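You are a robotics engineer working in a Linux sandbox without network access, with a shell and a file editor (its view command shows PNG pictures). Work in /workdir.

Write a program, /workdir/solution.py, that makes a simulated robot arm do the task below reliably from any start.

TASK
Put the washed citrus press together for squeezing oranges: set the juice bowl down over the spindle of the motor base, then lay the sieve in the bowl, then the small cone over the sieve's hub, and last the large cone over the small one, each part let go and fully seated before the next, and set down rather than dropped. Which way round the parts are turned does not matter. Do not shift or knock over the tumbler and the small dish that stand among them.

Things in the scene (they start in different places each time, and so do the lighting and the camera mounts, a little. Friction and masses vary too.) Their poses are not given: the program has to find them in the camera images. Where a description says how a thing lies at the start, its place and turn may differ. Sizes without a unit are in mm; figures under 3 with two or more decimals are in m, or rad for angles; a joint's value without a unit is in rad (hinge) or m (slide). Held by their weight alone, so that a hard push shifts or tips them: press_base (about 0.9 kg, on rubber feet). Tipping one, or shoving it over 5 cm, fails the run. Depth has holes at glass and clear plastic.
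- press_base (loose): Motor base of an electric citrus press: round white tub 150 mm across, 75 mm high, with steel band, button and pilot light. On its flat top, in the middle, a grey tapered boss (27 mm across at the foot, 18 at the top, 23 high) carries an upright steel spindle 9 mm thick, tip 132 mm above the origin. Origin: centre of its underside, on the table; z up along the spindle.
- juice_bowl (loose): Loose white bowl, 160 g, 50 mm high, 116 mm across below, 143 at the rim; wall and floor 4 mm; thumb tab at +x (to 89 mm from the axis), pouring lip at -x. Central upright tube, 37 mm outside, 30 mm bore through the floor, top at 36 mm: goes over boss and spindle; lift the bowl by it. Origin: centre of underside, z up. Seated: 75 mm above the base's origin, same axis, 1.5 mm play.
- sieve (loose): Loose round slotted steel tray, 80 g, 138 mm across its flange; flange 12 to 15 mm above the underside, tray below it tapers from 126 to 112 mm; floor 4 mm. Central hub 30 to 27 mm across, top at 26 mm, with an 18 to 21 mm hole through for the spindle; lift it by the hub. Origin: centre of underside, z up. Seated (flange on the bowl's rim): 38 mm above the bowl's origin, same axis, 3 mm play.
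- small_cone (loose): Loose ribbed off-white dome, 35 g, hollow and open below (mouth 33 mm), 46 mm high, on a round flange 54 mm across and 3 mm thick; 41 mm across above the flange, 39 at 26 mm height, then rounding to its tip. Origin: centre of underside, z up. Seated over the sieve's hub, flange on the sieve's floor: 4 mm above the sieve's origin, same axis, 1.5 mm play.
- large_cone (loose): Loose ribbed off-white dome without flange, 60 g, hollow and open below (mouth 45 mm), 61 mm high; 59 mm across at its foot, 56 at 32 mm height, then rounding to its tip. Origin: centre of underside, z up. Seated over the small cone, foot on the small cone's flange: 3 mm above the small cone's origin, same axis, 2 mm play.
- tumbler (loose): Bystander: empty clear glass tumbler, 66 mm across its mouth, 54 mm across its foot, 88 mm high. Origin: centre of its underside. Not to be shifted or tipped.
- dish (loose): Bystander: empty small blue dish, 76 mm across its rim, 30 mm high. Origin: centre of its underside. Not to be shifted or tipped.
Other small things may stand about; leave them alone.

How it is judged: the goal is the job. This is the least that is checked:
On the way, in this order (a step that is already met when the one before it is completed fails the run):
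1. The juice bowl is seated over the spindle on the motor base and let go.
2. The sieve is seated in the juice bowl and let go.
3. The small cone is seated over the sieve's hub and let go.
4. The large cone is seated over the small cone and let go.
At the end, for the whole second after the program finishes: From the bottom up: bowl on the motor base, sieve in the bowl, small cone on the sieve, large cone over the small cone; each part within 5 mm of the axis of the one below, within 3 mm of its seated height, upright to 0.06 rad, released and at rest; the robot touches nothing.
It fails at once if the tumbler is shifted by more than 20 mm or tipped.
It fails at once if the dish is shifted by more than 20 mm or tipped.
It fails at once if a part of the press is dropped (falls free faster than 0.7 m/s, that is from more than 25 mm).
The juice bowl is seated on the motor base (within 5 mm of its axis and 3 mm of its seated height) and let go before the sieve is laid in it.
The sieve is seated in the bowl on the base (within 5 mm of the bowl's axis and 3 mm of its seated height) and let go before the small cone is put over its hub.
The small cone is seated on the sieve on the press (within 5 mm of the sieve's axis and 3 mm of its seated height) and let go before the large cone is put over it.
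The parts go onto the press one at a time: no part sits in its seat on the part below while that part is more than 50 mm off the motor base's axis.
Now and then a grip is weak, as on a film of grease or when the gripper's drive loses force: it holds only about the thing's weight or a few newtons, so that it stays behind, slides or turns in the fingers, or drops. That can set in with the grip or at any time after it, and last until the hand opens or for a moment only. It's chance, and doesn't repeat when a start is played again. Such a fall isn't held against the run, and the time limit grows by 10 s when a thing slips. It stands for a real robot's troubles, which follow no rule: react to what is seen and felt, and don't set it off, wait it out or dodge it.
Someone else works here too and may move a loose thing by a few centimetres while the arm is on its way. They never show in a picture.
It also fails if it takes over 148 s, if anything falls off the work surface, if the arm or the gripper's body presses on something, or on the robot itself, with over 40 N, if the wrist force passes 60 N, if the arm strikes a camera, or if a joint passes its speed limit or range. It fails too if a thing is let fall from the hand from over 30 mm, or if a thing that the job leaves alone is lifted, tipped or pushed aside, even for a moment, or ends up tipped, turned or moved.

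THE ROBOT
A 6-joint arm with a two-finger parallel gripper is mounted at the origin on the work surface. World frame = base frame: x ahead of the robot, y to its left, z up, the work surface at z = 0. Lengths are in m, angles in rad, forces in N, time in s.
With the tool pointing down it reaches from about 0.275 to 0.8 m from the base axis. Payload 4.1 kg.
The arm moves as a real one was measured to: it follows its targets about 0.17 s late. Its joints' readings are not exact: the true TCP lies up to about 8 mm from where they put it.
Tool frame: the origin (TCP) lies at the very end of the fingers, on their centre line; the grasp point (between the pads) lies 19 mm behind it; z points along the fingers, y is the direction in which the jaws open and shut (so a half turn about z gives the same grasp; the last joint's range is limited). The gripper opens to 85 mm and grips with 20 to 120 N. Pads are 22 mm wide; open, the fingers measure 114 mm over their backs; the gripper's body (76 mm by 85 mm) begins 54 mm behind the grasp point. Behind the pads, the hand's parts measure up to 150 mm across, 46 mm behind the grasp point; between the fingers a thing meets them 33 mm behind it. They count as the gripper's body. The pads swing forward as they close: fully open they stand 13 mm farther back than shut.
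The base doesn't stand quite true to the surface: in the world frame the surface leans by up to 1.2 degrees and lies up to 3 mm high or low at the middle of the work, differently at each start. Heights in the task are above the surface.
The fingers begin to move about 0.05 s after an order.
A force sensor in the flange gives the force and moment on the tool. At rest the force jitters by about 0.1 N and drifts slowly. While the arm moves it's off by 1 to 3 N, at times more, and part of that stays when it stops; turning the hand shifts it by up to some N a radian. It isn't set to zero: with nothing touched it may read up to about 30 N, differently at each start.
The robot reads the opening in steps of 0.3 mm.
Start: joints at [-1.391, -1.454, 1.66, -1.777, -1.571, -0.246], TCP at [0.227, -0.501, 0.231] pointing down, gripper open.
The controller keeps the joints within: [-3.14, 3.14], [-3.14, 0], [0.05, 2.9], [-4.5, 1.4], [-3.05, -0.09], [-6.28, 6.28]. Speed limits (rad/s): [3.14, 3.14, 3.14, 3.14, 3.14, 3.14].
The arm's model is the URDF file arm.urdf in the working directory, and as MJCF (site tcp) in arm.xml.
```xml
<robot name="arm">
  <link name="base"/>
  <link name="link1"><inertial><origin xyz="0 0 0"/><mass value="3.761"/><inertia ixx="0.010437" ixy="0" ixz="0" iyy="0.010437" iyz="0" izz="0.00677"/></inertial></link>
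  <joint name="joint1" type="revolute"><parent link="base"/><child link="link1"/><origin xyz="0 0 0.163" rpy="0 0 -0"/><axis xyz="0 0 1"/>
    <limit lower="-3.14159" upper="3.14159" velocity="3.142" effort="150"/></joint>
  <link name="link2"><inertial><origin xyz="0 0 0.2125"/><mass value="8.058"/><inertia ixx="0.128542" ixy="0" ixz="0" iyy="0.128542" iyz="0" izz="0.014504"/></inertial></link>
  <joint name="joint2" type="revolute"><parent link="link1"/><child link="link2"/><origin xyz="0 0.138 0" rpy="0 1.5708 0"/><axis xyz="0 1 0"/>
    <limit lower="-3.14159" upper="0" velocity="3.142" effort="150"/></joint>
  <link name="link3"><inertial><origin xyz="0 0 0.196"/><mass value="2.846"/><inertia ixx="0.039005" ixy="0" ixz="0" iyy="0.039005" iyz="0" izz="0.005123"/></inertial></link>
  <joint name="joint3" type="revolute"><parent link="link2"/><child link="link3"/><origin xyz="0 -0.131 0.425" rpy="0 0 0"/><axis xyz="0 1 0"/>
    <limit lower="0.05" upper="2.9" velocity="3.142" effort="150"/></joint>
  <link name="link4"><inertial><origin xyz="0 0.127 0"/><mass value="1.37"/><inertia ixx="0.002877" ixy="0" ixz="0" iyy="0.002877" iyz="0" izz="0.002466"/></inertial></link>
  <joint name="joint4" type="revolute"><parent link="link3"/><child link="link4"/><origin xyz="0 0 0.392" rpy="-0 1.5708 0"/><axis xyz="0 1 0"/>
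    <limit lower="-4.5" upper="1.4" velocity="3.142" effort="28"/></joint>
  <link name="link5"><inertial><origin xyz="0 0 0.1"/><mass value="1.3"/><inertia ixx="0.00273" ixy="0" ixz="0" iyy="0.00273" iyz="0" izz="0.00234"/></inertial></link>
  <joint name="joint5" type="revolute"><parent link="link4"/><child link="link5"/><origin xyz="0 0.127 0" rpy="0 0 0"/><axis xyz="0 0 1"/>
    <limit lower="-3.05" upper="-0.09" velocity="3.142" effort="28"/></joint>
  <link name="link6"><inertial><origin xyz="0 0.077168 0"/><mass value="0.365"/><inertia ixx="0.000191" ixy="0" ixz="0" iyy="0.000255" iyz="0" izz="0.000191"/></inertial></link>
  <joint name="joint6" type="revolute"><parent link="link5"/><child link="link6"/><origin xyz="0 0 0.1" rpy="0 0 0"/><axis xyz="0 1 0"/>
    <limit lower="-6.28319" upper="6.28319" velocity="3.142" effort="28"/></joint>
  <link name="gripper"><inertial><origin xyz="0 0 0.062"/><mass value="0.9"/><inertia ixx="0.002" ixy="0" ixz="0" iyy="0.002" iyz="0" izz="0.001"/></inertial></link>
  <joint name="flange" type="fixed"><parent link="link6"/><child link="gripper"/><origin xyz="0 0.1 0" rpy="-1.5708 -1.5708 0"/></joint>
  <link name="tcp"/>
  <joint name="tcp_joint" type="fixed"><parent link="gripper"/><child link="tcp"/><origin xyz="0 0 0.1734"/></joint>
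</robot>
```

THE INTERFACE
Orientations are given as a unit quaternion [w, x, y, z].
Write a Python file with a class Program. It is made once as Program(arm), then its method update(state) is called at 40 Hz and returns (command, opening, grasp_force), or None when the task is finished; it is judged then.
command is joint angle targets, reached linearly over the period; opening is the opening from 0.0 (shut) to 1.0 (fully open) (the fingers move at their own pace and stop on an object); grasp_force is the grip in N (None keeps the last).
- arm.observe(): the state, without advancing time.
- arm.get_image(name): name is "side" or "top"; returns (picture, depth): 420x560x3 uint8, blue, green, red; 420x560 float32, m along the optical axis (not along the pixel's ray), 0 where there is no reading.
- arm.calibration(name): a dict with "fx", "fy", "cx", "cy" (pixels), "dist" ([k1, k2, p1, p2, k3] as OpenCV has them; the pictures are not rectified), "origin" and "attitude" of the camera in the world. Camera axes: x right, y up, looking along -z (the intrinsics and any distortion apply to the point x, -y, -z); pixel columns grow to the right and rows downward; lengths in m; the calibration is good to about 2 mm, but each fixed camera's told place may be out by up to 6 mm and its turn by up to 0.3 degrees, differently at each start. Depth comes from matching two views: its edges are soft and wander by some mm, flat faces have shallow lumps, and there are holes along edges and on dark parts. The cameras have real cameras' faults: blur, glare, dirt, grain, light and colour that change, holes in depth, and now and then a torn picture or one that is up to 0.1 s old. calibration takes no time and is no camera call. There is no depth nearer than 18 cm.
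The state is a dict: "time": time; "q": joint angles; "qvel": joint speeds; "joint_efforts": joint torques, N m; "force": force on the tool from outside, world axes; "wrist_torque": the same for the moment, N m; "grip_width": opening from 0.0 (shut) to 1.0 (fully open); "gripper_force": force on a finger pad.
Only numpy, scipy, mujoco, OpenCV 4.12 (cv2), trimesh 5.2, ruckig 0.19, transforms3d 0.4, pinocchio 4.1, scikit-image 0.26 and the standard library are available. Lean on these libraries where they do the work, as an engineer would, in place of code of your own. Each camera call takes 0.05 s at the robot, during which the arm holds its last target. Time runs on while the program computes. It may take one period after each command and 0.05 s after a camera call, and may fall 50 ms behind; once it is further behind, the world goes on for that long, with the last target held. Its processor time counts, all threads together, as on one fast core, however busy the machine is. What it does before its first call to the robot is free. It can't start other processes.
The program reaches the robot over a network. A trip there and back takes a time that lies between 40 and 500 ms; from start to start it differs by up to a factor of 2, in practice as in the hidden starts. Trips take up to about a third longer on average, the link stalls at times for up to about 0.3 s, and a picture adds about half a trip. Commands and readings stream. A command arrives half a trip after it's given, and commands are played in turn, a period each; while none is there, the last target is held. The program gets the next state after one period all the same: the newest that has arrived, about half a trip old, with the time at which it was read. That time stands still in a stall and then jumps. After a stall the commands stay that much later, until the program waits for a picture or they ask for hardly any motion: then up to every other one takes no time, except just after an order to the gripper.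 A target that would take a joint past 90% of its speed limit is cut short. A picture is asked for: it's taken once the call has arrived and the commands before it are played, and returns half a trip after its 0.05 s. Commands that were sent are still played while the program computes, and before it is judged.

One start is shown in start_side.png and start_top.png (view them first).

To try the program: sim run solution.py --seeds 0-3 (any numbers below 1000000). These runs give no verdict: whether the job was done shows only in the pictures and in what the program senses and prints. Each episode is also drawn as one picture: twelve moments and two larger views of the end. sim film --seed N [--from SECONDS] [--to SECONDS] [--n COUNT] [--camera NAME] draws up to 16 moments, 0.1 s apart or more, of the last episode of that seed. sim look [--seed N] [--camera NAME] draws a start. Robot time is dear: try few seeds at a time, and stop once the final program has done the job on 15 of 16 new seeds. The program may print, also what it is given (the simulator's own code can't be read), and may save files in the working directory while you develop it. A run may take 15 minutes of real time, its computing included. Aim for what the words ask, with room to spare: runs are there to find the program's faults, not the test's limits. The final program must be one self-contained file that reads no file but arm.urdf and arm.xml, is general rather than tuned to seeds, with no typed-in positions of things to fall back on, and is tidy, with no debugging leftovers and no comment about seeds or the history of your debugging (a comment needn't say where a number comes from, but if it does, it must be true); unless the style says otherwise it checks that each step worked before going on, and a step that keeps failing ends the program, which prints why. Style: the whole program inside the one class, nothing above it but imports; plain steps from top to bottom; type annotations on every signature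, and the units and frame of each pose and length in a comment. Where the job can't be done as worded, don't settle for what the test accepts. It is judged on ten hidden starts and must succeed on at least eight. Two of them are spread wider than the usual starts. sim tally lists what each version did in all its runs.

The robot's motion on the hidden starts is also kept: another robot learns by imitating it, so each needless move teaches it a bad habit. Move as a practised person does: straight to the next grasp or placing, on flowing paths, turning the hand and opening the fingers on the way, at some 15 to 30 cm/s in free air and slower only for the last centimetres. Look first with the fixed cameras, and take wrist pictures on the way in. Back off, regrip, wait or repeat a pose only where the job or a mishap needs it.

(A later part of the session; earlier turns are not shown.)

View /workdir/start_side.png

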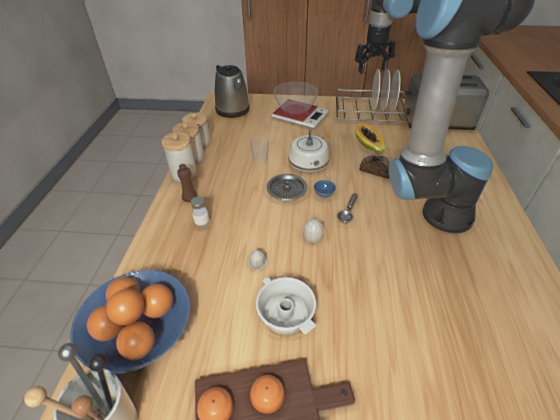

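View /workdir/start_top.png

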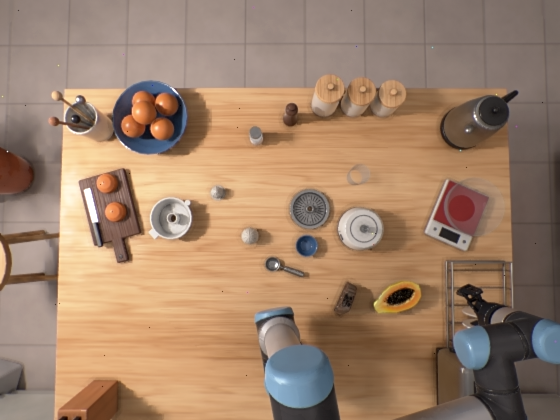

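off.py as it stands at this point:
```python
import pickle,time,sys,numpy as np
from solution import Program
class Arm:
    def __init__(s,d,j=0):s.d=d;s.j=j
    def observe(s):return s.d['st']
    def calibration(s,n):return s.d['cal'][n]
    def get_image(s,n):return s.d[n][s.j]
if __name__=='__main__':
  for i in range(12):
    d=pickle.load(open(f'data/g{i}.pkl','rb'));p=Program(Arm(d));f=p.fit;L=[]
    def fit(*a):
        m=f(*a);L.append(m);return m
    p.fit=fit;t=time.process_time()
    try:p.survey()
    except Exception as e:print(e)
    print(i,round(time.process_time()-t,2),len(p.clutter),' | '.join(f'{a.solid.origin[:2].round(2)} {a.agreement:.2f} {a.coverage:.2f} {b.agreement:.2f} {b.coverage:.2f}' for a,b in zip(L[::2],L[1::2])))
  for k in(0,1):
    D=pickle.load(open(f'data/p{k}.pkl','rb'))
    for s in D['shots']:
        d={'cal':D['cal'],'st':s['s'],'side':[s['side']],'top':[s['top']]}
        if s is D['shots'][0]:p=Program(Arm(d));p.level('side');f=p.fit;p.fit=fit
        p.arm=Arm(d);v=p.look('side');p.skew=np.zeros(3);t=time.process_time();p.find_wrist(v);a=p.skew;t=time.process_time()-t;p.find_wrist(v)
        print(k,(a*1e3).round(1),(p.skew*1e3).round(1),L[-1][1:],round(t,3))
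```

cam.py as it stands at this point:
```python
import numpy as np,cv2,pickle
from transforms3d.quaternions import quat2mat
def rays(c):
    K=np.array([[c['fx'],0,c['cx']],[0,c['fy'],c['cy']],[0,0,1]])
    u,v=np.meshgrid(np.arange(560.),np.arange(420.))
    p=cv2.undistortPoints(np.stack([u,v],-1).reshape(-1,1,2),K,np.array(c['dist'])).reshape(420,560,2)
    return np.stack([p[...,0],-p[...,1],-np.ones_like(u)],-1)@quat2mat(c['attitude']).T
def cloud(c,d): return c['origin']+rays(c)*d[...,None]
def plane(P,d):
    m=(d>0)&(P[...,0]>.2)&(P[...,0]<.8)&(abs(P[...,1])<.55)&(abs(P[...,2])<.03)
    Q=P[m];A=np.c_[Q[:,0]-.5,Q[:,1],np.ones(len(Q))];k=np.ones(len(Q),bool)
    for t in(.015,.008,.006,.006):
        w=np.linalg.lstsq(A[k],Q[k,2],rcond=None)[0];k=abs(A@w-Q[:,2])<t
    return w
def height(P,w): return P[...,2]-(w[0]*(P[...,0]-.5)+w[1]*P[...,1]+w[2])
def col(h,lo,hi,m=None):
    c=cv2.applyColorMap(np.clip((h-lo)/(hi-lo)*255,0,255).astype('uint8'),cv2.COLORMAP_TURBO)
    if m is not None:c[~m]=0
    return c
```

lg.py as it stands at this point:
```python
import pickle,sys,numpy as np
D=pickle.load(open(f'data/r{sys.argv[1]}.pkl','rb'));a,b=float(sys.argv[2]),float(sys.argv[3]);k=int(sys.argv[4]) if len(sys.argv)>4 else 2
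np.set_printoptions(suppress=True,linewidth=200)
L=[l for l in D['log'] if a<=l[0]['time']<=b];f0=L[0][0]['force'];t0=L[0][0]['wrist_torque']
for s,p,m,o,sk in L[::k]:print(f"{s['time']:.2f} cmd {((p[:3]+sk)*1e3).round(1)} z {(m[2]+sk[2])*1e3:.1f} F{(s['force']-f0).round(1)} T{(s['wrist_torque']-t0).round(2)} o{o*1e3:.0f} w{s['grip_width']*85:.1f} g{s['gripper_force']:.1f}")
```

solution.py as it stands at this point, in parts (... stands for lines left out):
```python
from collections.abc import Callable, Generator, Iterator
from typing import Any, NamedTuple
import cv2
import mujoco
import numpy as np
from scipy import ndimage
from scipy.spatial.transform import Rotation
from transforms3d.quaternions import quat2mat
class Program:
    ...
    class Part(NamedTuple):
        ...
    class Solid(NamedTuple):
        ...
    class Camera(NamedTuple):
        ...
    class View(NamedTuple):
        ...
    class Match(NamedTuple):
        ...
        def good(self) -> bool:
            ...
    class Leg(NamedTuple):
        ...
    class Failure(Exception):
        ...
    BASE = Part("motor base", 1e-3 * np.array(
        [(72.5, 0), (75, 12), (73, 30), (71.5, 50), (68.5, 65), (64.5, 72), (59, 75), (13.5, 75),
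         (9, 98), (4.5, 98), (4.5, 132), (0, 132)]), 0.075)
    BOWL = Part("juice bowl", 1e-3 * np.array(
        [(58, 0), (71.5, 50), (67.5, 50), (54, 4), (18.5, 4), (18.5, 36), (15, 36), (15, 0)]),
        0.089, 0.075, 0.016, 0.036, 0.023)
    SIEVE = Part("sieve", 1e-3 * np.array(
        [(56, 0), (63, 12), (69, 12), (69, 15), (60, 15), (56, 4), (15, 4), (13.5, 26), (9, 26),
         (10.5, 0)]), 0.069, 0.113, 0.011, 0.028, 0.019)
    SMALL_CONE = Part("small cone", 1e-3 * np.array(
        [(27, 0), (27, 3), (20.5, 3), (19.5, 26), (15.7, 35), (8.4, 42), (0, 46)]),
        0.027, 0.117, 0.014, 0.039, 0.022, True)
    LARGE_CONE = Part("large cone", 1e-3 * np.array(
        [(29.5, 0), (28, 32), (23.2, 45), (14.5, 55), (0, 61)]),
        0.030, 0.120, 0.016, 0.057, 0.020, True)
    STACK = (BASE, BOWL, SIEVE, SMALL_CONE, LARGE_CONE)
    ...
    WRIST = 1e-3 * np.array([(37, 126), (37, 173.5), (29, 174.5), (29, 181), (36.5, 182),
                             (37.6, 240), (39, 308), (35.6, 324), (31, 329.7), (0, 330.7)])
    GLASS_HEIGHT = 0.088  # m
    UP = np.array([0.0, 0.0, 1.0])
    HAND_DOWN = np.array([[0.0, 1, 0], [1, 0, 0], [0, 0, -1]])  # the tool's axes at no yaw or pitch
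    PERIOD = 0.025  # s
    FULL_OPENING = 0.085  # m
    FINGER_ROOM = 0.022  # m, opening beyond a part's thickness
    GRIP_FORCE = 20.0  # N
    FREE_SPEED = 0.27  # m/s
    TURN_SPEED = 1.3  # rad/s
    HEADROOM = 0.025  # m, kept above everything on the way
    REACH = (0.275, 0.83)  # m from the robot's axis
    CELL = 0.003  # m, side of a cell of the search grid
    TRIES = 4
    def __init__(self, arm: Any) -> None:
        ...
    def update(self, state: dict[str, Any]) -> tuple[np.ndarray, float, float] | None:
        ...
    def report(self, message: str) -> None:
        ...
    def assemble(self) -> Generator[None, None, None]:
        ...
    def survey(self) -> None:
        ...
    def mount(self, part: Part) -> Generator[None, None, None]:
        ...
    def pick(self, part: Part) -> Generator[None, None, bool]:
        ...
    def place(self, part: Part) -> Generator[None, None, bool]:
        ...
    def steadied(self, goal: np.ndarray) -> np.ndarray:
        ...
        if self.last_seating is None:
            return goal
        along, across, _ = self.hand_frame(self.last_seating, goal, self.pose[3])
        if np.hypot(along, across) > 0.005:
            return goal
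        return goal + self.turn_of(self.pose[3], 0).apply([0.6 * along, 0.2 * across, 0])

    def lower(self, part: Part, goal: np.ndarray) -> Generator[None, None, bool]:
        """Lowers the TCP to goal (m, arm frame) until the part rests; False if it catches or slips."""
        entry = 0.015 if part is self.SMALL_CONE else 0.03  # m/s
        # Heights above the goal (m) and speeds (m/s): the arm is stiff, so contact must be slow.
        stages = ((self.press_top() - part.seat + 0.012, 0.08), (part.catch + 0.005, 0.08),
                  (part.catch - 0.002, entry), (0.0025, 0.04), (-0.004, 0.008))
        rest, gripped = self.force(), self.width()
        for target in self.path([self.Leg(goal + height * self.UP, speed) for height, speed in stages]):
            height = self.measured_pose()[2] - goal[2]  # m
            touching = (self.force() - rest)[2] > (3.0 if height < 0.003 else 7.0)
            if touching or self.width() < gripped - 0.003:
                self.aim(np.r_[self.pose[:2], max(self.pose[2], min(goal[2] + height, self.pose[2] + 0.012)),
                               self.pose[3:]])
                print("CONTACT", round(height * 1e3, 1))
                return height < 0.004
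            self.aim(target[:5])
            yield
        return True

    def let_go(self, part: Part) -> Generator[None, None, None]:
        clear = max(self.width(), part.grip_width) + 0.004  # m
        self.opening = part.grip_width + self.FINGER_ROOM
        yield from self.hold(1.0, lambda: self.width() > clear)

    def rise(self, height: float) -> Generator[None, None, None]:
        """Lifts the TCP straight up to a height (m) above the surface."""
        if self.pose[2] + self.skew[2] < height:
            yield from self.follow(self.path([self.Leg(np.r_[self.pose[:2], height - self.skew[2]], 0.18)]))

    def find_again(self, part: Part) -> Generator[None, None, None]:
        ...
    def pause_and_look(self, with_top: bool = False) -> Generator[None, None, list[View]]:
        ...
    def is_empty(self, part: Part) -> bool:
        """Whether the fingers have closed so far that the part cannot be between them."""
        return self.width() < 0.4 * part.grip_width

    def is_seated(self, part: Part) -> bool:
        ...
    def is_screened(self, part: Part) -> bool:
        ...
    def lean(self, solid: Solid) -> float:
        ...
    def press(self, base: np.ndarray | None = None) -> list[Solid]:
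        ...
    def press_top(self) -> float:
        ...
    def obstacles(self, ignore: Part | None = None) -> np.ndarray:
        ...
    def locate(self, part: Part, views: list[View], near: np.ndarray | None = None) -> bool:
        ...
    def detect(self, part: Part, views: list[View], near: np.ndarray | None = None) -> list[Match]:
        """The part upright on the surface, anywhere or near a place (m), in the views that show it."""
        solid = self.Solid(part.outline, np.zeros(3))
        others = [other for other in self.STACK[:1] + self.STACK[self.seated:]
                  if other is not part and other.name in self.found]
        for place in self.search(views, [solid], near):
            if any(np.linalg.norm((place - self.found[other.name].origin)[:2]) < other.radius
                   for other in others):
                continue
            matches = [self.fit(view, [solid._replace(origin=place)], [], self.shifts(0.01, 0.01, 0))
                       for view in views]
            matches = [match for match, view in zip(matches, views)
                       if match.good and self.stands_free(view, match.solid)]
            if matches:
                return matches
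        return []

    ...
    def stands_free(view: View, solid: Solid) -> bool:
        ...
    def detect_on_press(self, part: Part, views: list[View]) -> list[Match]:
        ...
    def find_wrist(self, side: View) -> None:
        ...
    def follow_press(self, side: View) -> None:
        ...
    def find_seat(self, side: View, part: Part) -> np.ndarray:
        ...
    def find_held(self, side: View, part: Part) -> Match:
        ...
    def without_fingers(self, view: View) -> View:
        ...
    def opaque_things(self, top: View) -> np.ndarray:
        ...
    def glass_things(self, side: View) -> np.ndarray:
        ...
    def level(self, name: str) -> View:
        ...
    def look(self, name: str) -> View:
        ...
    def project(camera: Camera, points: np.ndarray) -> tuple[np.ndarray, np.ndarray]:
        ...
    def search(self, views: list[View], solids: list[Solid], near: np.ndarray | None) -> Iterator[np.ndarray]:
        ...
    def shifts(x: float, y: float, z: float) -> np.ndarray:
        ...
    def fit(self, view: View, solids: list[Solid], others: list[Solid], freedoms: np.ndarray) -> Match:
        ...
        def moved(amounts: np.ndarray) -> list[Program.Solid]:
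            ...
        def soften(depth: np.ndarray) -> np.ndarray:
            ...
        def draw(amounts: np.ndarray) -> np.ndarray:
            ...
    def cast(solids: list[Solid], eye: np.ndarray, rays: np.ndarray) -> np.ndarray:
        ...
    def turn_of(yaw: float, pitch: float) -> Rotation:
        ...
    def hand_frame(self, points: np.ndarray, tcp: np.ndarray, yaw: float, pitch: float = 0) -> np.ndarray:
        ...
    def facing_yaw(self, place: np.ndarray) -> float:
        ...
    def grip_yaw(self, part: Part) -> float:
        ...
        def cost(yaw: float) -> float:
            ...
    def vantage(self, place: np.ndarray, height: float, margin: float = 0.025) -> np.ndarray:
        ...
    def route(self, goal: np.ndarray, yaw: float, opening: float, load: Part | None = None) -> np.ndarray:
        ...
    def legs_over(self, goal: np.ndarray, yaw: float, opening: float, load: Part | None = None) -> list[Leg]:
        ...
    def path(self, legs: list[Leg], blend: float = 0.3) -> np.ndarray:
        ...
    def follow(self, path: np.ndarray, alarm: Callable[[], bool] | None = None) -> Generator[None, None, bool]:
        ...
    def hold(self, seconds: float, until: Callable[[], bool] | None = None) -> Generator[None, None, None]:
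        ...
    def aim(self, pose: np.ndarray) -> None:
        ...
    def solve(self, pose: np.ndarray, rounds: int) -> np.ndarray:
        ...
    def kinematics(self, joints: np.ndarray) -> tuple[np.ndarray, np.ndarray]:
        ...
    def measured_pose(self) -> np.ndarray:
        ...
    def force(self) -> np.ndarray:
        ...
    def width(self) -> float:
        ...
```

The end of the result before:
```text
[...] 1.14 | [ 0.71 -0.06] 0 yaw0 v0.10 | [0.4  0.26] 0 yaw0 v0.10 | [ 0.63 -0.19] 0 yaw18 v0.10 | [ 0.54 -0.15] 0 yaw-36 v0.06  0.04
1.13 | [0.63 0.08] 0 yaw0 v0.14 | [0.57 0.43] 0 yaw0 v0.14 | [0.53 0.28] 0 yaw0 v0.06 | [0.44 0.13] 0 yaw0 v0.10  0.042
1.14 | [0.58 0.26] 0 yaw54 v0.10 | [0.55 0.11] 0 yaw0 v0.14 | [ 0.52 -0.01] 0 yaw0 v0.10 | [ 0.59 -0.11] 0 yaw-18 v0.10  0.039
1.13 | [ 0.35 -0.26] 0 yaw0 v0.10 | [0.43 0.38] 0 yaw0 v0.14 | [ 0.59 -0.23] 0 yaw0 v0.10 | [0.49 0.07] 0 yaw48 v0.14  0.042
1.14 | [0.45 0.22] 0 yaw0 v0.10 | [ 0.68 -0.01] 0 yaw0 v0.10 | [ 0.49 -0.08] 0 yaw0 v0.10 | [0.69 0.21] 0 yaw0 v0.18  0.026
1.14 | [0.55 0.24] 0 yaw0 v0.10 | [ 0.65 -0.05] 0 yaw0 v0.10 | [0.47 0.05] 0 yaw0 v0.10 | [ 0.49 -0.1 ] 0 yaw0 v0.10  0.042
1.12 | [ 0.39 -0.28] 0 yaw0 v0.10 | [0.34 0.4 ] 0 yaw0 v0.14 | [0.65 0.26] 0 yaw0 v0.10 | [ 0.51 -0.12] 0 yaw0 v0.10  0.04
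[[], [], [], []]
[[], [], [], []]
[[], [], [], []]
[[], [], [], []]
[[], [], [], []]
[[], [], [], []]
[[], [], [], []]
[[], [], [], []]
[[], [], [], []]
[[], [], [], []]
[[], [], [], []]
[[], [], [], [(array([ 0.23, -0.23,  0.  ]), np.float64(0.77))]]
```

```bash
cd /workdir; cat > ed.py <<'E'
s=open('/workdir/solution.py').read()
def cut(a,b,new):
    global s
    i=s.index(a);j=s.index(b,i) if b else len(s);s=s[:i]+new+s[j:]
def rep(a,b):
    global s
    assert s.count(a)==1,(a,s.count(a));s=s.replace(a,b)
def save(): open('/workdir/solution.py','w').write(s)
E
python3 - <<'E'
from ed import *
cut("        others = [other for other in self.STACK[:1]","            matches = [self.fit(view, [solid._replace",'''        others = [self.found[other.name].origin for other in self.STACK[:1] + self.STACK[self.seated:]
                  if other is not part and other.name in self.found]
        taken = np.vstack([self.clutter, *others])[:, :2]  # m, where other things are known to be
        for place in self.search(views, [solid], near):
            if np.any(np.linalg.norm(taken - place[:2], axis=1) < 0.015):
                continue
''')
save()
E
cat solution.py wrap.txt > dev.py; sim run dev.py --seeds 5-10 > out.txt; grep -v " fit " out.txt; grep " fit " out.txt | awk '{a=substr($(NF-1),2); c=substr($NF,2); if (a<0.85||c<0.45) print}'
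```

```text
seed 5: ran (40.41 s, 2.58 s of it while the program computed)
  peaks (forces smoothed over 0.04 s; joint_speed as a share of its limit): {'wrist_N': 20.41, 'joint_speed': 0.45}
  printed:
    AIM juice bowl [ 462.4 -270.3  101.4] [  0.9  -1.  -17.1] 0.4
    CONTACT 1.1
     11.74 s  juice bowl seated
    AIM sieve [ 464.4 -270.5  133.4] [  2.1  -1.1 -11.7] -0.6
    CONTACT -0.1
     22.09 s  sieve seated
    AIM small cone [ 462.7 -269.6  139.4] [  0.8  -0.3 -13.5] 0.1
    CONTACT 0.6
     29.97 s  small cone seated
    AIM large cone [ 463.2 -271.6  145.7] [  0.6  -0.6 -15.5] 0.0
    CONTACT 1.3
     37.99 s  large cone seated
     38.99 s  the press is together
    saved r9
seed 6: ran (48.57 s, 2.95 s of it while the program computed)
  peaks (forces smoothed over 0.04 s; joint_speed as a share of its limit): {'wrist_N': 18.48, 'joint_speed': 0.2}
  printed:
    AIM juice bowl [ 498.6 -371.9   96.6] [ -0.8  -0.1 -18.6] -0.8
    CONTACT -0.5
     11.98 s  juice bowl seated
    AIM sieve [ 497.7 -375.7  131.1] [ -1.9  -2.1 -15.2] 0.1
    CONTACT 1.3
     23.39 s  sieve seated
    AIM small cone [ 496.9 -375.   134.5] [ -0.4  -0.1 -14.4] -0.2
    CONTACT 15.3
     33.00 s  the small cone did not go all the way down
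    AIM small cone [ 499.6 -373.7  146.6] [  1.1  -1.7 -25.9] 1.0
    CONTACT 3.3
     36.14 s  small cone seated
    AIM large cone [ 501.1 -375.3  140.8] [  1.7  -0.1 -17.1] -0.1
    CONTACT -0.0
     46.16 s  large cone seated
     47.16 s  the press is together
    saved r10
seed 7: ran (39.38 s, 2.74 s of it while the program computed)
  peaks (forces smoothed over 0.04 s; joint_speed as a share of its limit): {'wrist_N': 25.44, 'joint_speed': 0.21}
  printed:
    AIM juice bowl [ 439.4 -212.4   94.6] [  1.1  -0.3 -15.8] -0.0
    CONTACT 1.0
     12.89 s  juice bowl seated
    AIM sieve [ 437.7 -213.6  129.4] [ -0.    0.  -12.6] 0.5
    CONTACT -0.8
     21.51 s  sieve seated
    AIM small cone [ 439.4 -213.6  135.6] [  2.3   1.1 -15.1] 0.1
    CONTACT -0.2
     29.17 s  small cone seated
    AIM large cone [ 437.5 -214.   141.8] [ -0.9  -0.6 -17.7] 0.4
    CONTACT 0.0
     36.99 s  large cone seated
     37.99 s  the press is together
    saved r8
seed 8: ran (38.04 s, 2.52 s of it while the program computed)
  peaks (forces smoothed over 0.04 s; joint_speed as a share of its limit): {'wrist_N': 12.97, 'joint_speed': 0.3}; upsets: ['juice_bowl was moved 16 mm at 2.9 s']
  printed:
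    AIM juice bowl [657.3  33.9  96.4] [  2.3   1.2 -16.6] -0.5
    CONTACT -0.2
     10.45 s  juice bowl seated
    AIM sieve [657.9  28.9 128.5] [  2.3  -2.1 -10.9] -0.3
    CONTACT 0.4
     19.28 s  sieve seated
    AIM small cone [658.5  32.7 135.2] [  2.4   1.5 -13.3] -0.3
    CONTACT 0.6
     27.40 s  small cone seated
    AIM large cone [657.8  31.7 141.2] [  3.2   1.2 -16.8] 0.6
    CONTACT 0.2
     35.62 s  large cone seated
     36.62 s  the press is together
    saved r7
seed 9: ran (41.41 s, 2.6 s of it while the program computed)
  peaks (forces smoothed over 0.04 s; joint_speed as a share of its limit): {'wrist_N': 16.26, 'joint_speed': 0.3}; upsets: ['juice_bowl was moved 22 mm at 4.4 s']
  printed:
    AIM juice bowl [ 545.  -281.7  109.2] [  1.1  -1.4 -16.7] -0.7
    CONTACT -0.3
     12.53 s  juice bowl seated
    AIM sieve [ 544.  -283.9  140.6] [  1.6  -3.7 -11.5] -1.5
    CONTACT 0.2
     21.22 s  sieve seated
    AIM small cone [ 545.  -279.8  148.3] [  2.4   2.  -13.8] -0.3
    CONTACT 0.6
     29.06 s  small cone seated
    AIM large cone [ 544.1 -279.4  153.8] [  2.4   0.2 -16.6] -0.1
    CONTACT 0.3
     38.98 s  large cone seated
     39.98 s  the press is together
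    saved r12
seed 10: ran (38.83 s, 2.51 s of it while the program computed)
  peaks (forces smoothed over 0.04 s; joint_speed as a share of its limit): {'wrist_N': 14.62, 'joint_speed': 0.24}
  printed:
    AIM juice bowl [ 416.7 -279.4  100.5] [  2.6  -2.  -17.4] -0.6
    CONTACT 0.2
     12.02 s  juice bowl seated
    AIM sieve [ 416.6 -279.3  133.1] [  1.9  -1.8 -12.3] -0.1
    CONTACT -0.6
     20.43 s  sieve seated
    AIM small cone [ 415.6 -278.1  140.1] [ -0.4  -0.4 -14.2] -0.4
    CONTACT -0.2
     28.60 s  small cone seated
    AIM large cone [ 415.5 -279.1  148.5] [ -0.6  -1.3 -19.4] 0.2
    CONTACT -2.5
     36.45 s  large cone seated
     37.45 s  the press is together
    saved r11
seed 5 drawn, picture: /workdir/pics/film_27_5.png
seed 6 drawn, picture: /workdir/pics/film_27_6.png
seed 7 drawn, picture: /workdir/pics/film_27_7.png
seed 8 drawn, picture: /workdir/pics/film_27_8.png
seed 9 drawn, picture: /workdir/pics/film_27_9.png
seed 10 drawn, picture: /workdir/pics/film_27_10.png
6 run
       12.89 fit juice bowlx1 [ 438.8 -210.9   75.5] d[-1.1 -1.3  0.5] tilt 1.2 a0.84 c0.55
       12.89 fit juice bowlx1 [ 438.9 -211.1   76. ] d[ -0.9  -1.5 -10.5] tilt 0.9 a0.84 c0.55
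       12.89 fit juice bowlx1 [ 439.  -211.6   76.7] d[ -0.9  -2.  -21.3] tilt 0.7 a0.83 c0.54
       12.89 fit juice bowlx1 [ 440.1 -201.7  143.1] d[ 0.3  7.9 11.1] tilt 19.8 a0.29 c0.16
```

```bash
cd /workdir; awk '/^seed 6/,/^seed 7/' out.txt | sed -n '15,48p'; python3 lg.py 10 31.9 33.9 2;  python3 lg.py 10 35 36.2 3; cat > pk.py <<'E'
import pickle,sys,numpy as np
for k in sys.argv[1:]:
    L=pickle.load(open(f'data/r{k}.pkl','rb'))['log'];F=np.array([l[0]['force'] for l in L]);t=np.array([l[0]['time'] for l in L])
    from scipy.ndimage import median_filter,maximum_filter
    n=np.linalg.norm(F-median_filter(F,(61,1)),axis=1);i=np.where((n>8)&(n==maximum_filter(n,21)))[0]
    print(k,[(round(t[j],2),round(n[j]),round((L[j][2][2]+L[j][4][2])*1e3)) for j in i])
E
python3 pk.py 7 8 9 10 11 12
cat > sh.py <<'E'
import pickle,sys,cv2,numpy as np
from off import *
from cam import col
D=pickle.load(open(f'data/r{sys.argv[1]}.pkl','rb'));sh=D['shots'];a,b=float(sys.argv[2]),float(sys.argv[3]);W=int(sys.argv[4]) if len(sys.argv)>4 else 35
p=Program(Arm({'cal':D['cal'],'st':sh[0][2],'side':[sh[0][1]],'top':[sh[1][1]]}));p.level('side');p.level('top');o=[]
for n,(im,dp),st in sh:
    if a<=st['time']<=b:
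        p.state=st;uv,z=p.project(p.cameras[n],p.measured_pose()[None,:3]*[1,1,.8]);u,v=np.clip(uv[0].astype(int),W,[560-W,420-W]);sl=np.s_[v-W:v+W,u-W:u+W]
        o.append(cv2.resize(np.vstack([im[sl],col(dp,z[0]-.1,z[0]+.2,dp>0)[sl]]),(420,840),interpolation=cv2.INTER_NEAREST));print(n,st['time'])
cv2.imwrite('o.png',np.hstack(o[:5]))
E
python3 sh.py 10 30 37
```

View /workdir/o.png

```text
       21.34 fit wristx1 [ 493.6 -359.9  169.9] d[-2.1  5.3  2.1] tilt 0.0 a0.88 c0.61
       21.34 fit motor basex2 [ 496.6 -366.7    0. ] d[ 1.  -0.2  0. ] tilt 0.0 a0.93 c0.71
       21.34 fit sievex1 [ 495.3 -359.   154.9] d[ 1.7  0.9 -4. ] tilt 0.1 a0.96 c0.64
    AIM sieve [ 497.7 -375.7  131.1] [ -1.9  -2.1 -15.2] 0.1
    CONTACT 1.3
       23.39 fit sievex1 [ 495.3 -370.1  112.6] d[-1.4 -3.4 -0.4] tilt 1.2 a0.94 c0.78
     23.39 s  sieve seated
       26.88 fit wristx1 [534.5 272.6  75.1] d[ 1.7 -4.7 -1. ] tilt 0.0 a0.98 c0.87
       26.88 fit small conex1 [532.6 278.3   0. ] d[-0.3  0.6  0. ] tilt 0.0 a1.00 c1.00
       31.52 fit wristx1 [ 494.9 -363.3  178.7] d[-1.7  3.1  0.8] tilt 0.0 a0.88 c0.60
       31.52 fit motor basex3 [ 495.4 -367.9    0. ] d[-1.3 -1.2  0. ] tilt 0.0 a0.97 c0.86
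       31.52 fit sievex1 [ 494.5 -369.6  113. ] d[-0.9 -1.7  0. ] tilt 0.0 a0.98 c0.80
       31.52 fit small conex1 [ 495.3 -363.5  164.3] d[ 0.4 -0.2 -0.3] tilt 0.2 a0.99 c0.59
    AIM small cone [ 496.9 -375.   134.5] [ -0.4  -0.1 -14.4] -0.2
    CONTACT 15.3
     33.00 s  the small cone did not go all the way down
       33.97 fit wristx1 [ 494.2 -371.2  177.6] d[-0.6 -1.5 -0.6] tilt 0.0 a0.89 c0.62
       33.97 fit motor basex3 [ 496.2 -367.4    0. ] d[0.8 0.5 0. ] tilt 0.0 a0.96 c0.85
       33.97 fit sievex1 [ 495.  -368.3  113. ] d[-1.2 -0.9  0. ] tilt 0.0 a0.95 c0.76
       33.97 fit small conex1 [ 493.1 -369.6  151.9] d[ -1.1   1.6 -11.6] tilt 1.0 a1.00 c0.69
    AIM small cone [ 499.6 -373.7  146.6] [  1.1  -1.7 -25.9] 1.0
    CONTACT 3.3
       36.14 fit small conex1 [ 496.4 -368.8  117.3] d[ 0.2 -1.4  0.3] tilt 1.8 a1.00 c0.90
     36.14 s  small cone seated
       39.11 fit wristx1 [440.8 124.7  92.1] d[ 1.8 -0.6  1. ] tilt 0.0 a0.98 c0.83
       39.11 fit large conex1 [438.7 125.9   0. ] d[-0.7 -0.3  0. ] tilt 0.0 a1.00 c0.97
       43.37 fit wristx1 [ 494.4 -364.5  202.9] d[-1.7  2.6 -1. ] tilt 0.0 a0.90 c0.63
       43.37 fit motor basex4 [ 495.9 -367.7    0. ] d[-0.3 -0.3  0. ] tilt 0.0 a0.97 c0.90
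       43.37 fit small conex1 [ 495.9 -369.5  117. ] d[ 0.  -1.7  0. ] tilt 0.0 a0.99 c0.90
       43.37 fit large conex1 [ 492.7 -364.8  185.9] d[-1.7 -0.3 -1. ] tilt 0.1 a0.96 c0.64
    AIM large cone [ 501.1 -375.3  140.8] [  1.7  -0.1 -17.1] -0.1
    CONTACT -0.0
       46.16 fit large conex1 [ 496.8 -369.9  121.8] d[ 0.9 -2.1  1.8] tilt 1.5 a0.98 c0.80
     46.16 s  large cone seated
31.90 cmd [ 494.9 -365.1  175.4] z 178.7 F[0. 0. 0.] T[0. 0. 0.] o0 w37.9 g20.1
31.95 cmd [ 494.9 -366.5  172.3] z 178.7 F[ 0.1 -0.1  0.1] T[ 0.01 -0.   -0.  ] o0 w37.9 g20.1
32.00 cmd [ 494.9 -367.9  168.7] z 178.6 F[0.1 0.3 0.3] T[ 0.01  0.   -0.01] o0 w37.9 g20.1
32.05 cmd [ 494.9 -369.   165. ] z 178.3 F[0.2 0.5 0.9] T[ 0.02  0.01 -0.01] o0 w37.9 g20.1
32.10 cmd [ 494.9 -369.5  161.8] z 177.5 F[0.6 0.6 1.5] T[ 0.04  0.01 -0.  ] o0 w37.9 g20.1
32.15 cmd [ 494.9 -369.7  159.2] z 175.9 F[0.7 0.5 0.9] T[0.03 0.   0.  ] o0 w37.9 g20.1
32.20 cmd [ 494.9 -369.7  157.7] z 173.6 F[-0.2  0.2  1.2] T[ 0.02  0.01 -0.  ] o0 w37.9 g20.1
32.25 cmd [ 494.9 -369.7  156.7] z 170.7 F[ 0.6 -1.   0.8] T[-0.01 -0.01 -0.  ] o0 w37.9 g20.1
32.30 cmd [ 494.9 -369.7  155.9] z 167.5 F[-0.5 -0.7  1.3] T[-0.    0.02  0.01] o0 w37.9 g20.1
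32.35 cmd [ 494.9 -369.7  155.2] z 164.5 F[ 0.5 -1.1  2.2] T[-0.01  0.02  0.01] o0 w37.9 g20.1
32.40 cmd [ 494.9 -369.7  154.4] z 161.8 F[ 0.7 -0.6  1. ] T[-0.01  0.01 -0.01] o0 w37.9 g20.1
32.45 cmd [ 494.9 -369.7  153.7] z 159.8 F[0.6 0.2 1.1] T[ 0.01  0.01 -0.01] o0 w37.9 g20.1
32.50 cmd [ 494.9 -369.7  152.9] z 158.2 F[ 0.6 -0.2  0.8] T[ 0.01  0.01 -0.  ] o0 w37.9 g20.1
32.55 cmd [ 494.9 -369.7  152. ] z 157.0 F[ 0.4 -0.5  0.8] T[ 0.01  0.   -0.  ] o0 w37.9 g20.1
32.60 cmd [ 494.9 -369.7  150.8] z 156.0 F[0.1 0.1 0.7] T[ 0.01  0.01 -0.  ] o0 w37.9 g20.1
32.65 cmd [ 494.9 -369.7  149.3] z 155.1 F[0.7 0.7 0.4] T[ 0.    0.01 -0.  ] o0 w37.9 g20.1
32.70 cmd [ 494.9 -369.7  147.4] z 154.3 F[ 0.6 -0.2  0.2] T[-0. -0. -0.] o0 w37.9 g20.1
32.75 cmd [ 494.9 -369.7  145.4] z 153.5 F[ 0.4 -0.2  0.8] T[ 0.01  0.01 -0.01] o0 w37.9 g20.1
32.80 cmd [ 494.9 -369.7  143.4] z 152.6 F[1.1 0.4 0.1] T[ 0.02 -0.   -0.02] o0 w37.9 g20.1
32.85 cmd [ 494.9 -369.7  141.4] z 151.4 F[0.6 1.  1.1] T[ 0.02  0.   -0.02] o0 w37.9 g20.1
32.90 cmd [ 494.9 -369.7  139.4] z 150.1 F[0.8 0.7 0.5] T[ 0.01 -0.   -0.01] o0 w37.9 g20.1
32.95 cmd [ 494.9 -369.7  137.5] z 148.5 F[1.1 0.6 0.6] T[-0.  0. -0.] o0 w36.8 g17.9
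33.00 cmd [ 494.9 -369.7  146.7] z 146.7 F[0.5 0.9 1.2] T[-0.   -0.01 -0.  ] o0 w34.4 g0.0
33.05 cmd [ 494.9 -369.7  147.1] z 145.3 F[-1.6  0.5 15.8] T[0.14 0.71 0.01] o0 w32.3 g13.4
33.10 cmd [ 494.9 -369.7  148.5] z 143.7 F[ 0.2 -0.2  5.5] T[-0.    0.21 -0.01] o0 w34.9 g4.0
33.15 cmd [ 494.9 -369.7  151.4] z 141.6 F[ 0.4 -0.6  2.1] T[-0.05 -0.02 -0.01] o0 w37.1 g2.0
33.20 cmd [ 494.9 -369.7  155.6] z 141.1 F[ 0.1  0.4 -0.4] T[ 0.02  0.02 -0.01] o0 w37.1 g2.6
33.25 cmd [ 494.9 -369.7  160.5] z 142.9 F[-0.3  0.   2.2] T[0.01 0.06 0.  ] o0 w36.3 g1.1
33.30 cmd [ 494.9 -369.7  165.5] z 145.1 F[-0.7 -0.1  4.1] T[-0.    0.16  0.  ] o0 w33.6 g2.5
33.35 cmd [ 494.9 -369.7  170.3] z 147.5 F[ 0.5 -0.4  0.4] T[-0. -0. -0.] o0 w30.1 g18.4
33.40 cmd [ 494.9 -369.7  174.3] z 150.0 F[-0.1 -0.2 -0.3] T[ 0.01 -0.   -0.  ] o0 w30.1 g16.9
33.45 cmd [ 494.9 -369.7  176.9] z 153.5 F[ 0.6 -0.9  0. ] T[-0.01 -0.01 -0.01] o0 w30.1 g16.9
33.50 cmd [ 494.9 -369.7  178.1] z 157.5 F[-0.   1.1  0.4] T[-0.   -0.01 -0.  ] o0 w30.1 g16.9
33.55 cmd [ 494.9 -369.7  178.4] z 162.0 F[0.6 0.3 0. ] T[-0.01  0.01  0.01] o0 w30.1 g16.9
33.60 cmd [ 494.9 -369.7  178.4] z 166.4 F[-0.1 -0.7  1. ] T[-0.01 -0.02  0.  ] o0 w30.1 g16.9
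33.65 cmd [ 494.9 -369.7  178.4] z 170.4 F[-0.2  0.5  0.8] T[0. 0. 0.] o0 w30.1 g16.9
33.70 cmd [ 494.9 -369.7  178.4] z 173.5 F[-0.  -0.1  1. ] T[ 0.01  0.   -0.  ] o0 w30.1 g16.9
33.75 cmd [ 494.3 -371.2  177.8] z 177.6 F[1.2 0.3 0.3] T[-0.   -0.    0.01] o0 w30.1 g16.9
35.00 cmd [ 496.1 -369.9  158.7] z 165.7 F[0. 0. 0.] T[0. 0. 0.] o0 w30.1 g16.9
35.08 cmd [ 496.1 -369.9  155.8] z 164.4 F[0.2 0.  0.6] T[ 0.01 -0.01 -0.02] o0 w30.1 g16.9
35.15 cmd [ 496.1 -369.9  152.8] z 162.8 F[0.6 0.3 0.3] T[ 0.02 -0.01 -0.02] o0 w30.1 g16.9
35.23 cmd [ 496.1 -369.9  149.8] z 160.7 F[0.6 0.2 0.2] T[ 0.02 -0.01 -0.03] o0 w30.1 g16.9
35.30 cmd [ 496.1 -369.9  147.1] z 158.0 F[ 0.4  0.8 -0. ] T[ 0.02 -0.01 -0.02] o0 w30.1 g16.9
35.38 cmd [ 496.1 -369.9  145.3] z 155.2 F[1.  0.1 0. ] T[ 0.02 -0.01 -0.03] o0 w30.1 g16.9
35.45 cmd [ 496.1 -369.9  144.4] z 152.3 F[1.1 0.4 0. ] T[ 0.02 -0.02 -0.03] o0 w30.1 g16.9
35.52 cmd [ 496.1 -369.9  143.8] z 149.5 F[ 0.6  0.2 -0.6] T[-0.   -0.01 -0.03] o0 w30.1 g16.9
35.60 cmd [ 496.1 -369.9  143.2] z 147.2 F[ 0.9  0.1 -0.4] T[-0.05  0.   -0.02] o0 w30.1 g16.9
35.67 cmd [ 496.1 -369.9  146.2] z 146.1 F[-1.2  0.8 11. ] T[ 0.4   0.54 -0.02] o61 w30.1 g20.8
35.75 cmd [ 496.1 -369.9  146.2] z 145.8 F[-2.   1.9 17. ] T[ 0.66  0.8  -0.01] o61 w30.1 g22.7
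35.83 cmd [ 496.1 -369.9  146.2] z 145.7 F[ 0.  -0.2  6.9] T[ 0.06  0.17 -0.01] o61 w31.5 g2.8
35.90 cmd [ 496.1 -369.9  146.2] z 145.2 F[0.3 0.5 0.4] T[ 0.03  0.   -0.03] o61 w42.1 g0.0
7 [(np.float64(5.34), 10, 16), (np.float64(10.16), 14, 91), (np.float64(18.99), 15, 124), (np.float64(27.11), 13, 131), (np.float64(30.86), 13, 16), (np.float64(35.33), 13, 137)]
8 [(np.float64(6.96), 13, 16), (np.float64(12.58), 29, 91), (np.float64(21.24), 17, 124), (np.float64(24.73), 8, 14), (np.float64(28.9), 17, 132), (np.float64(32.45), 11, 16), (np.float64(36.72), 14, 137)]
9 [(np.float64(11.45), 23, 93), (np.float64(21.79), 17, 124), (np.float64(29.68), 18, 131), (np.float64(33.36), 13, 16), (np.float64(37.69), 16, 136)]
10 [(np.float64(11.72), 16, 93), (np.float64(17.32), 10, 11), (np.float64(23.11), 15, 129), (np.float64(28.1), 14, 14), (np.float64(33.05), 15, 145), (np.float64(35.8), 20, 146), (np.float64(40.45), 13, 16), (np.float64(45.78), 16, 136)]
11 [(np.float64(6.54), 9, 16), (np.float64(11.81), 19, 92), (np.float64(20.21), 16, 124), (np.float64(23.95), 10, 14), (np.float64(28.39), 12, 131), (np.float64(31.82), 14, 16), (np.float64(36.23), 10, 136)]
12 [(np.float64(6.72), 9, 16), (np.float64(12.24), 18, 91), (np.float64(20.93), 16, 124), (np.float64(24.52), 17, 14), (np.float64(28.75), 16, 131), (np.float64(38.67), 15, 136)]
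side 31.5167
side 33.9667
side 36.1417
```

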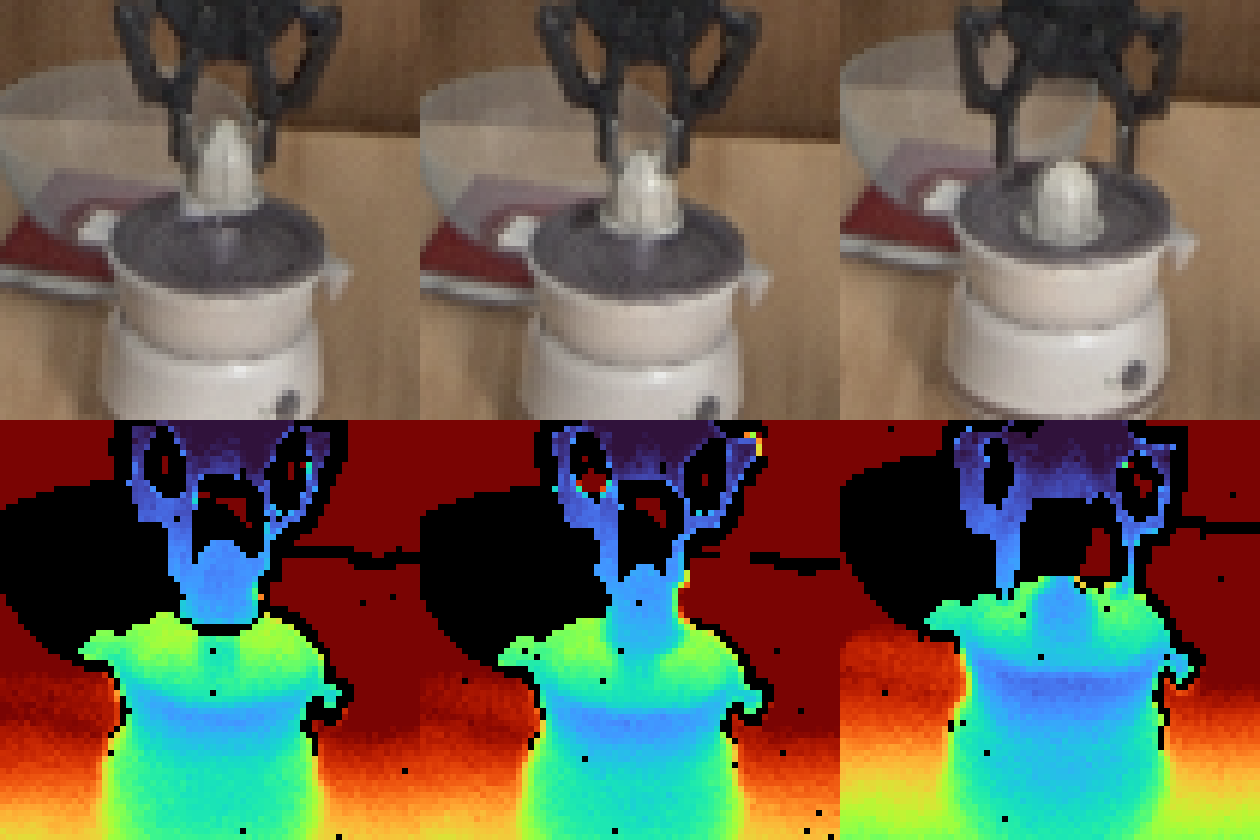

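```bash
cd /workdir; python3 - <<'E'
from ed import *
cut("    def lower(","    def let_go(",'''    def lower(self, part: Part, goal: np.ndarray) -> Generator[None, None, bool]:
        """Lowers the TCP to goal (m, arm frame) until the part rests; tells whether to let go."""
        entry = 0.015 if part is self.SMALL_CONE else 0.03  # m/s
        # Heights above the goal (m) and speeds (m/s): the arm is stiff, so contact must be slow.
        stages = ((self.press_top() - part.seat + 0.012, 0.08), (part.catch + 0.005, 0.08),
                  (part.catch - 0.002, entry), (0.0035, 0.04), (-0.004, 0.008))
        rest, gripped = self.force(), self.width()
        for target in self.path([self.Leg(goal + height * self.UP, speed) for height, speed in stages]):
            height = self.measured_pose()[2] - goal[2]  # m
            touching = (self.force() - rest)[2] > (3.0 if height < 0.004 else 7.0)
            slipping = self.width() < gripped - 0.003
            if touching or slipping:
                # The arm lags its target: take back what it has not yet travelled.
                self.aim(self.pose + np.r_[0, 0, np.clip(goal[2] + height - self.pose[2], 0, 0.012), 0, 0])
                print("CONTACT", round(height * 1e3, 1))
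                if slipping:
                    self.report(f"the {part.name} slid out of the grip over its seat")
                    return not part.is_cone or height < part.catch + 0.005
                return height < 0.005
            self.aim(target[:5])
            yield
        return True

''')
rep("return self.width() < 0.4 * part.grip_width","return self.width() < (0.4 if part.is_cone else 0.75) * part.grip_width")
save()
E
cat > drop.txt <<'E'
_u=Program.update
def update(self,s):
    r=_u(self,s)
    if r is None: return r
    d=self.__dict__.setdefault('dd',{'n':{},'done':set(),'t':0})
    k=self.seated
    if self.opening==0 and s['gripper_force']>10 and k in DROP and k not in d['done']:
        d['n'][k]=d['n'].get(k,0)+1
        if d['n'][k]>DROP[k]*40: d['done'].add(k); d['t']=14; d['w']=s['grip_width']+.05; print('DROP',k,s['time'],self.measured_pose().round(3))
    if d['t']>0:
        d['t']-=1; return r[0],d['w'],r[2]
    return r
Program.update=update
E
(cat solution.py wrap.txt drop.txt; echo "DROP={1:0.05,3:1.6,4:1.5};VERB=0") > dd.py; sim run dd.py --seeds 2-3
```

```text
seed 2: ran (54.71 s, 6.69 s of it while the program computed)
  peaks (forces smoothed over 0.04 s; joint_speed as a share of its limit): {'wrist_N': 8.98, 'joint_speed': 0.33}; upsets: ['juice_bowl was moved 19 mm at 4.5 s']
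  printed:
    DROP 1 6.6833 [ 0.397  0.298  0.026  3.054 -0.   ]
      7.46 s  the juice bowl slipped out of the fingers
    AIM juice bowl [ 695.1 -103.4  102.2] [  0.4  -1.6 -16.7] -0.8
    CONTACT -0.3
     20.35 s  juice bowl seated
    AIM sieve [ 696.6 -101.3  134.3] [  0.7   0.7 -10.4] -0.2
    CONTACT 0.4
     28.99 s  sieve seated
    DROP 3 34.5833 [ 0.655  0.094  0.15  -2.884 -0.   ]
     35.43 s  the small cone slipped out of the fingers
    AIM small cone [ 694.7 -103.5  140.9] [ -0.1   0.8 -13.7] -0.0
    CONTACT 1.2
     44.34 s  small cone seated
    DROP 4 49.1417 [ 0.651 -0.103  0.21  -2.942  0.   ]
     49.62 s  cannot make out the large cone in the fingers
     50.32 s  cannot make out the large cone in the fingers
     51.02 s  the large cone slipped out of the fingers
     52.47 s  large cone seated
     53.28 s  the press is together
    saved r13
seed 3: ran (68.13 s, 10.42 s of it while the program computed)
  peaks (forces smoothed over 0.04 s; joint_speed as a share of its limit): {'wrist_N': 16.18, 'joint_speed': 0.84}; upsets: ['juice_bowl was moved 25 mm at 2.7 s']
  printed:
    DROP 1 5.5167 [ 0.555 -0.397  0.017  2.813  0.   ]
      6.34 s  the juice bowl slipped out of the fingers
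    AIM juice bowl [480.4 322.5  94.1] [  0.7   1.5 -15.1] 0.5
    CONTACT 0.7
     23.46 s  juice bowl seated
    AIM sieve [481.5 321.7 128.7] [  1.7   0.7 -11.7] -0.2
    CONTACT 0.2
     31.89 s  sieve seated
    DROP 3 36.875 [ 0.44   0.266  0.179  2.917 -0.   ]
    AIM small cone [482.5 328.3 167.5] [  3.1   6.4 -46.3] -3.3
    CONTACT 12.0
     38.19 s  the small cone slid out of the grip over its seat
     39.85 s  small cone seated
    DROP 4 44.825 [ 0.535  0.251  0.195 -3.005 -0.   ]
    AIM large cone [470.6 327.4 193.6] [ -7.9   7.2 -69.4] -3.9
    CONTACT 13.7
     46.02 s  the large cone slid out of the grip over its seat
    AIM large cone [474.4 343.3 137.5] [ -1.4  18.7 -13.4] 38.7
     51.52 s  the large cone has turned in the fingers
    AIM large cone [474.9 347.1 139.9] [ -1.7  23.6 -18.2] 38.2
     53.62 s  the large cone has turned in the fingers
    AIM large cone [472.  350.8 144.4] [ -5.5  27.6 -23.9] 37.9
     55.78 s  the large cone has turned in the fingers
    AIM large cone [472.7 318.2 144.8] [ -6.3  -4.8 -24.2] -43.2
     57.95 s  the large cone has turned in the fingers
    AIM large cone [474.1 342.9 147.7] [ -3.4  18.1 -25.3] 15.0
     60.24 s  the large cone has turned in the fingers
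    AIM large cone [472.6 323.1 140.4] [ -6.6   1.1 -20.2] -39.5
     61.77 s  the large cone has turned in the fingers
    AIM large cone [472.7 341.9 143.7] [ -4.6  17.4 -20.9] 17.7
     63.93 s  the large cone has turned in the fingers
    AIM large cone [474.  342.3 145.7] [ -3.2  18.9 -24.8] 14.8
     65.56 s  the large cone has turned in the fingers
     66.68 s  giving up: the large cone does not go onto the press
    saved r14
seed 2 drawn, picture: /workdir/pics/film_29_2.png
seed 3 drawn, picture: /workdir/pics/film_29_3.png
2 run
```

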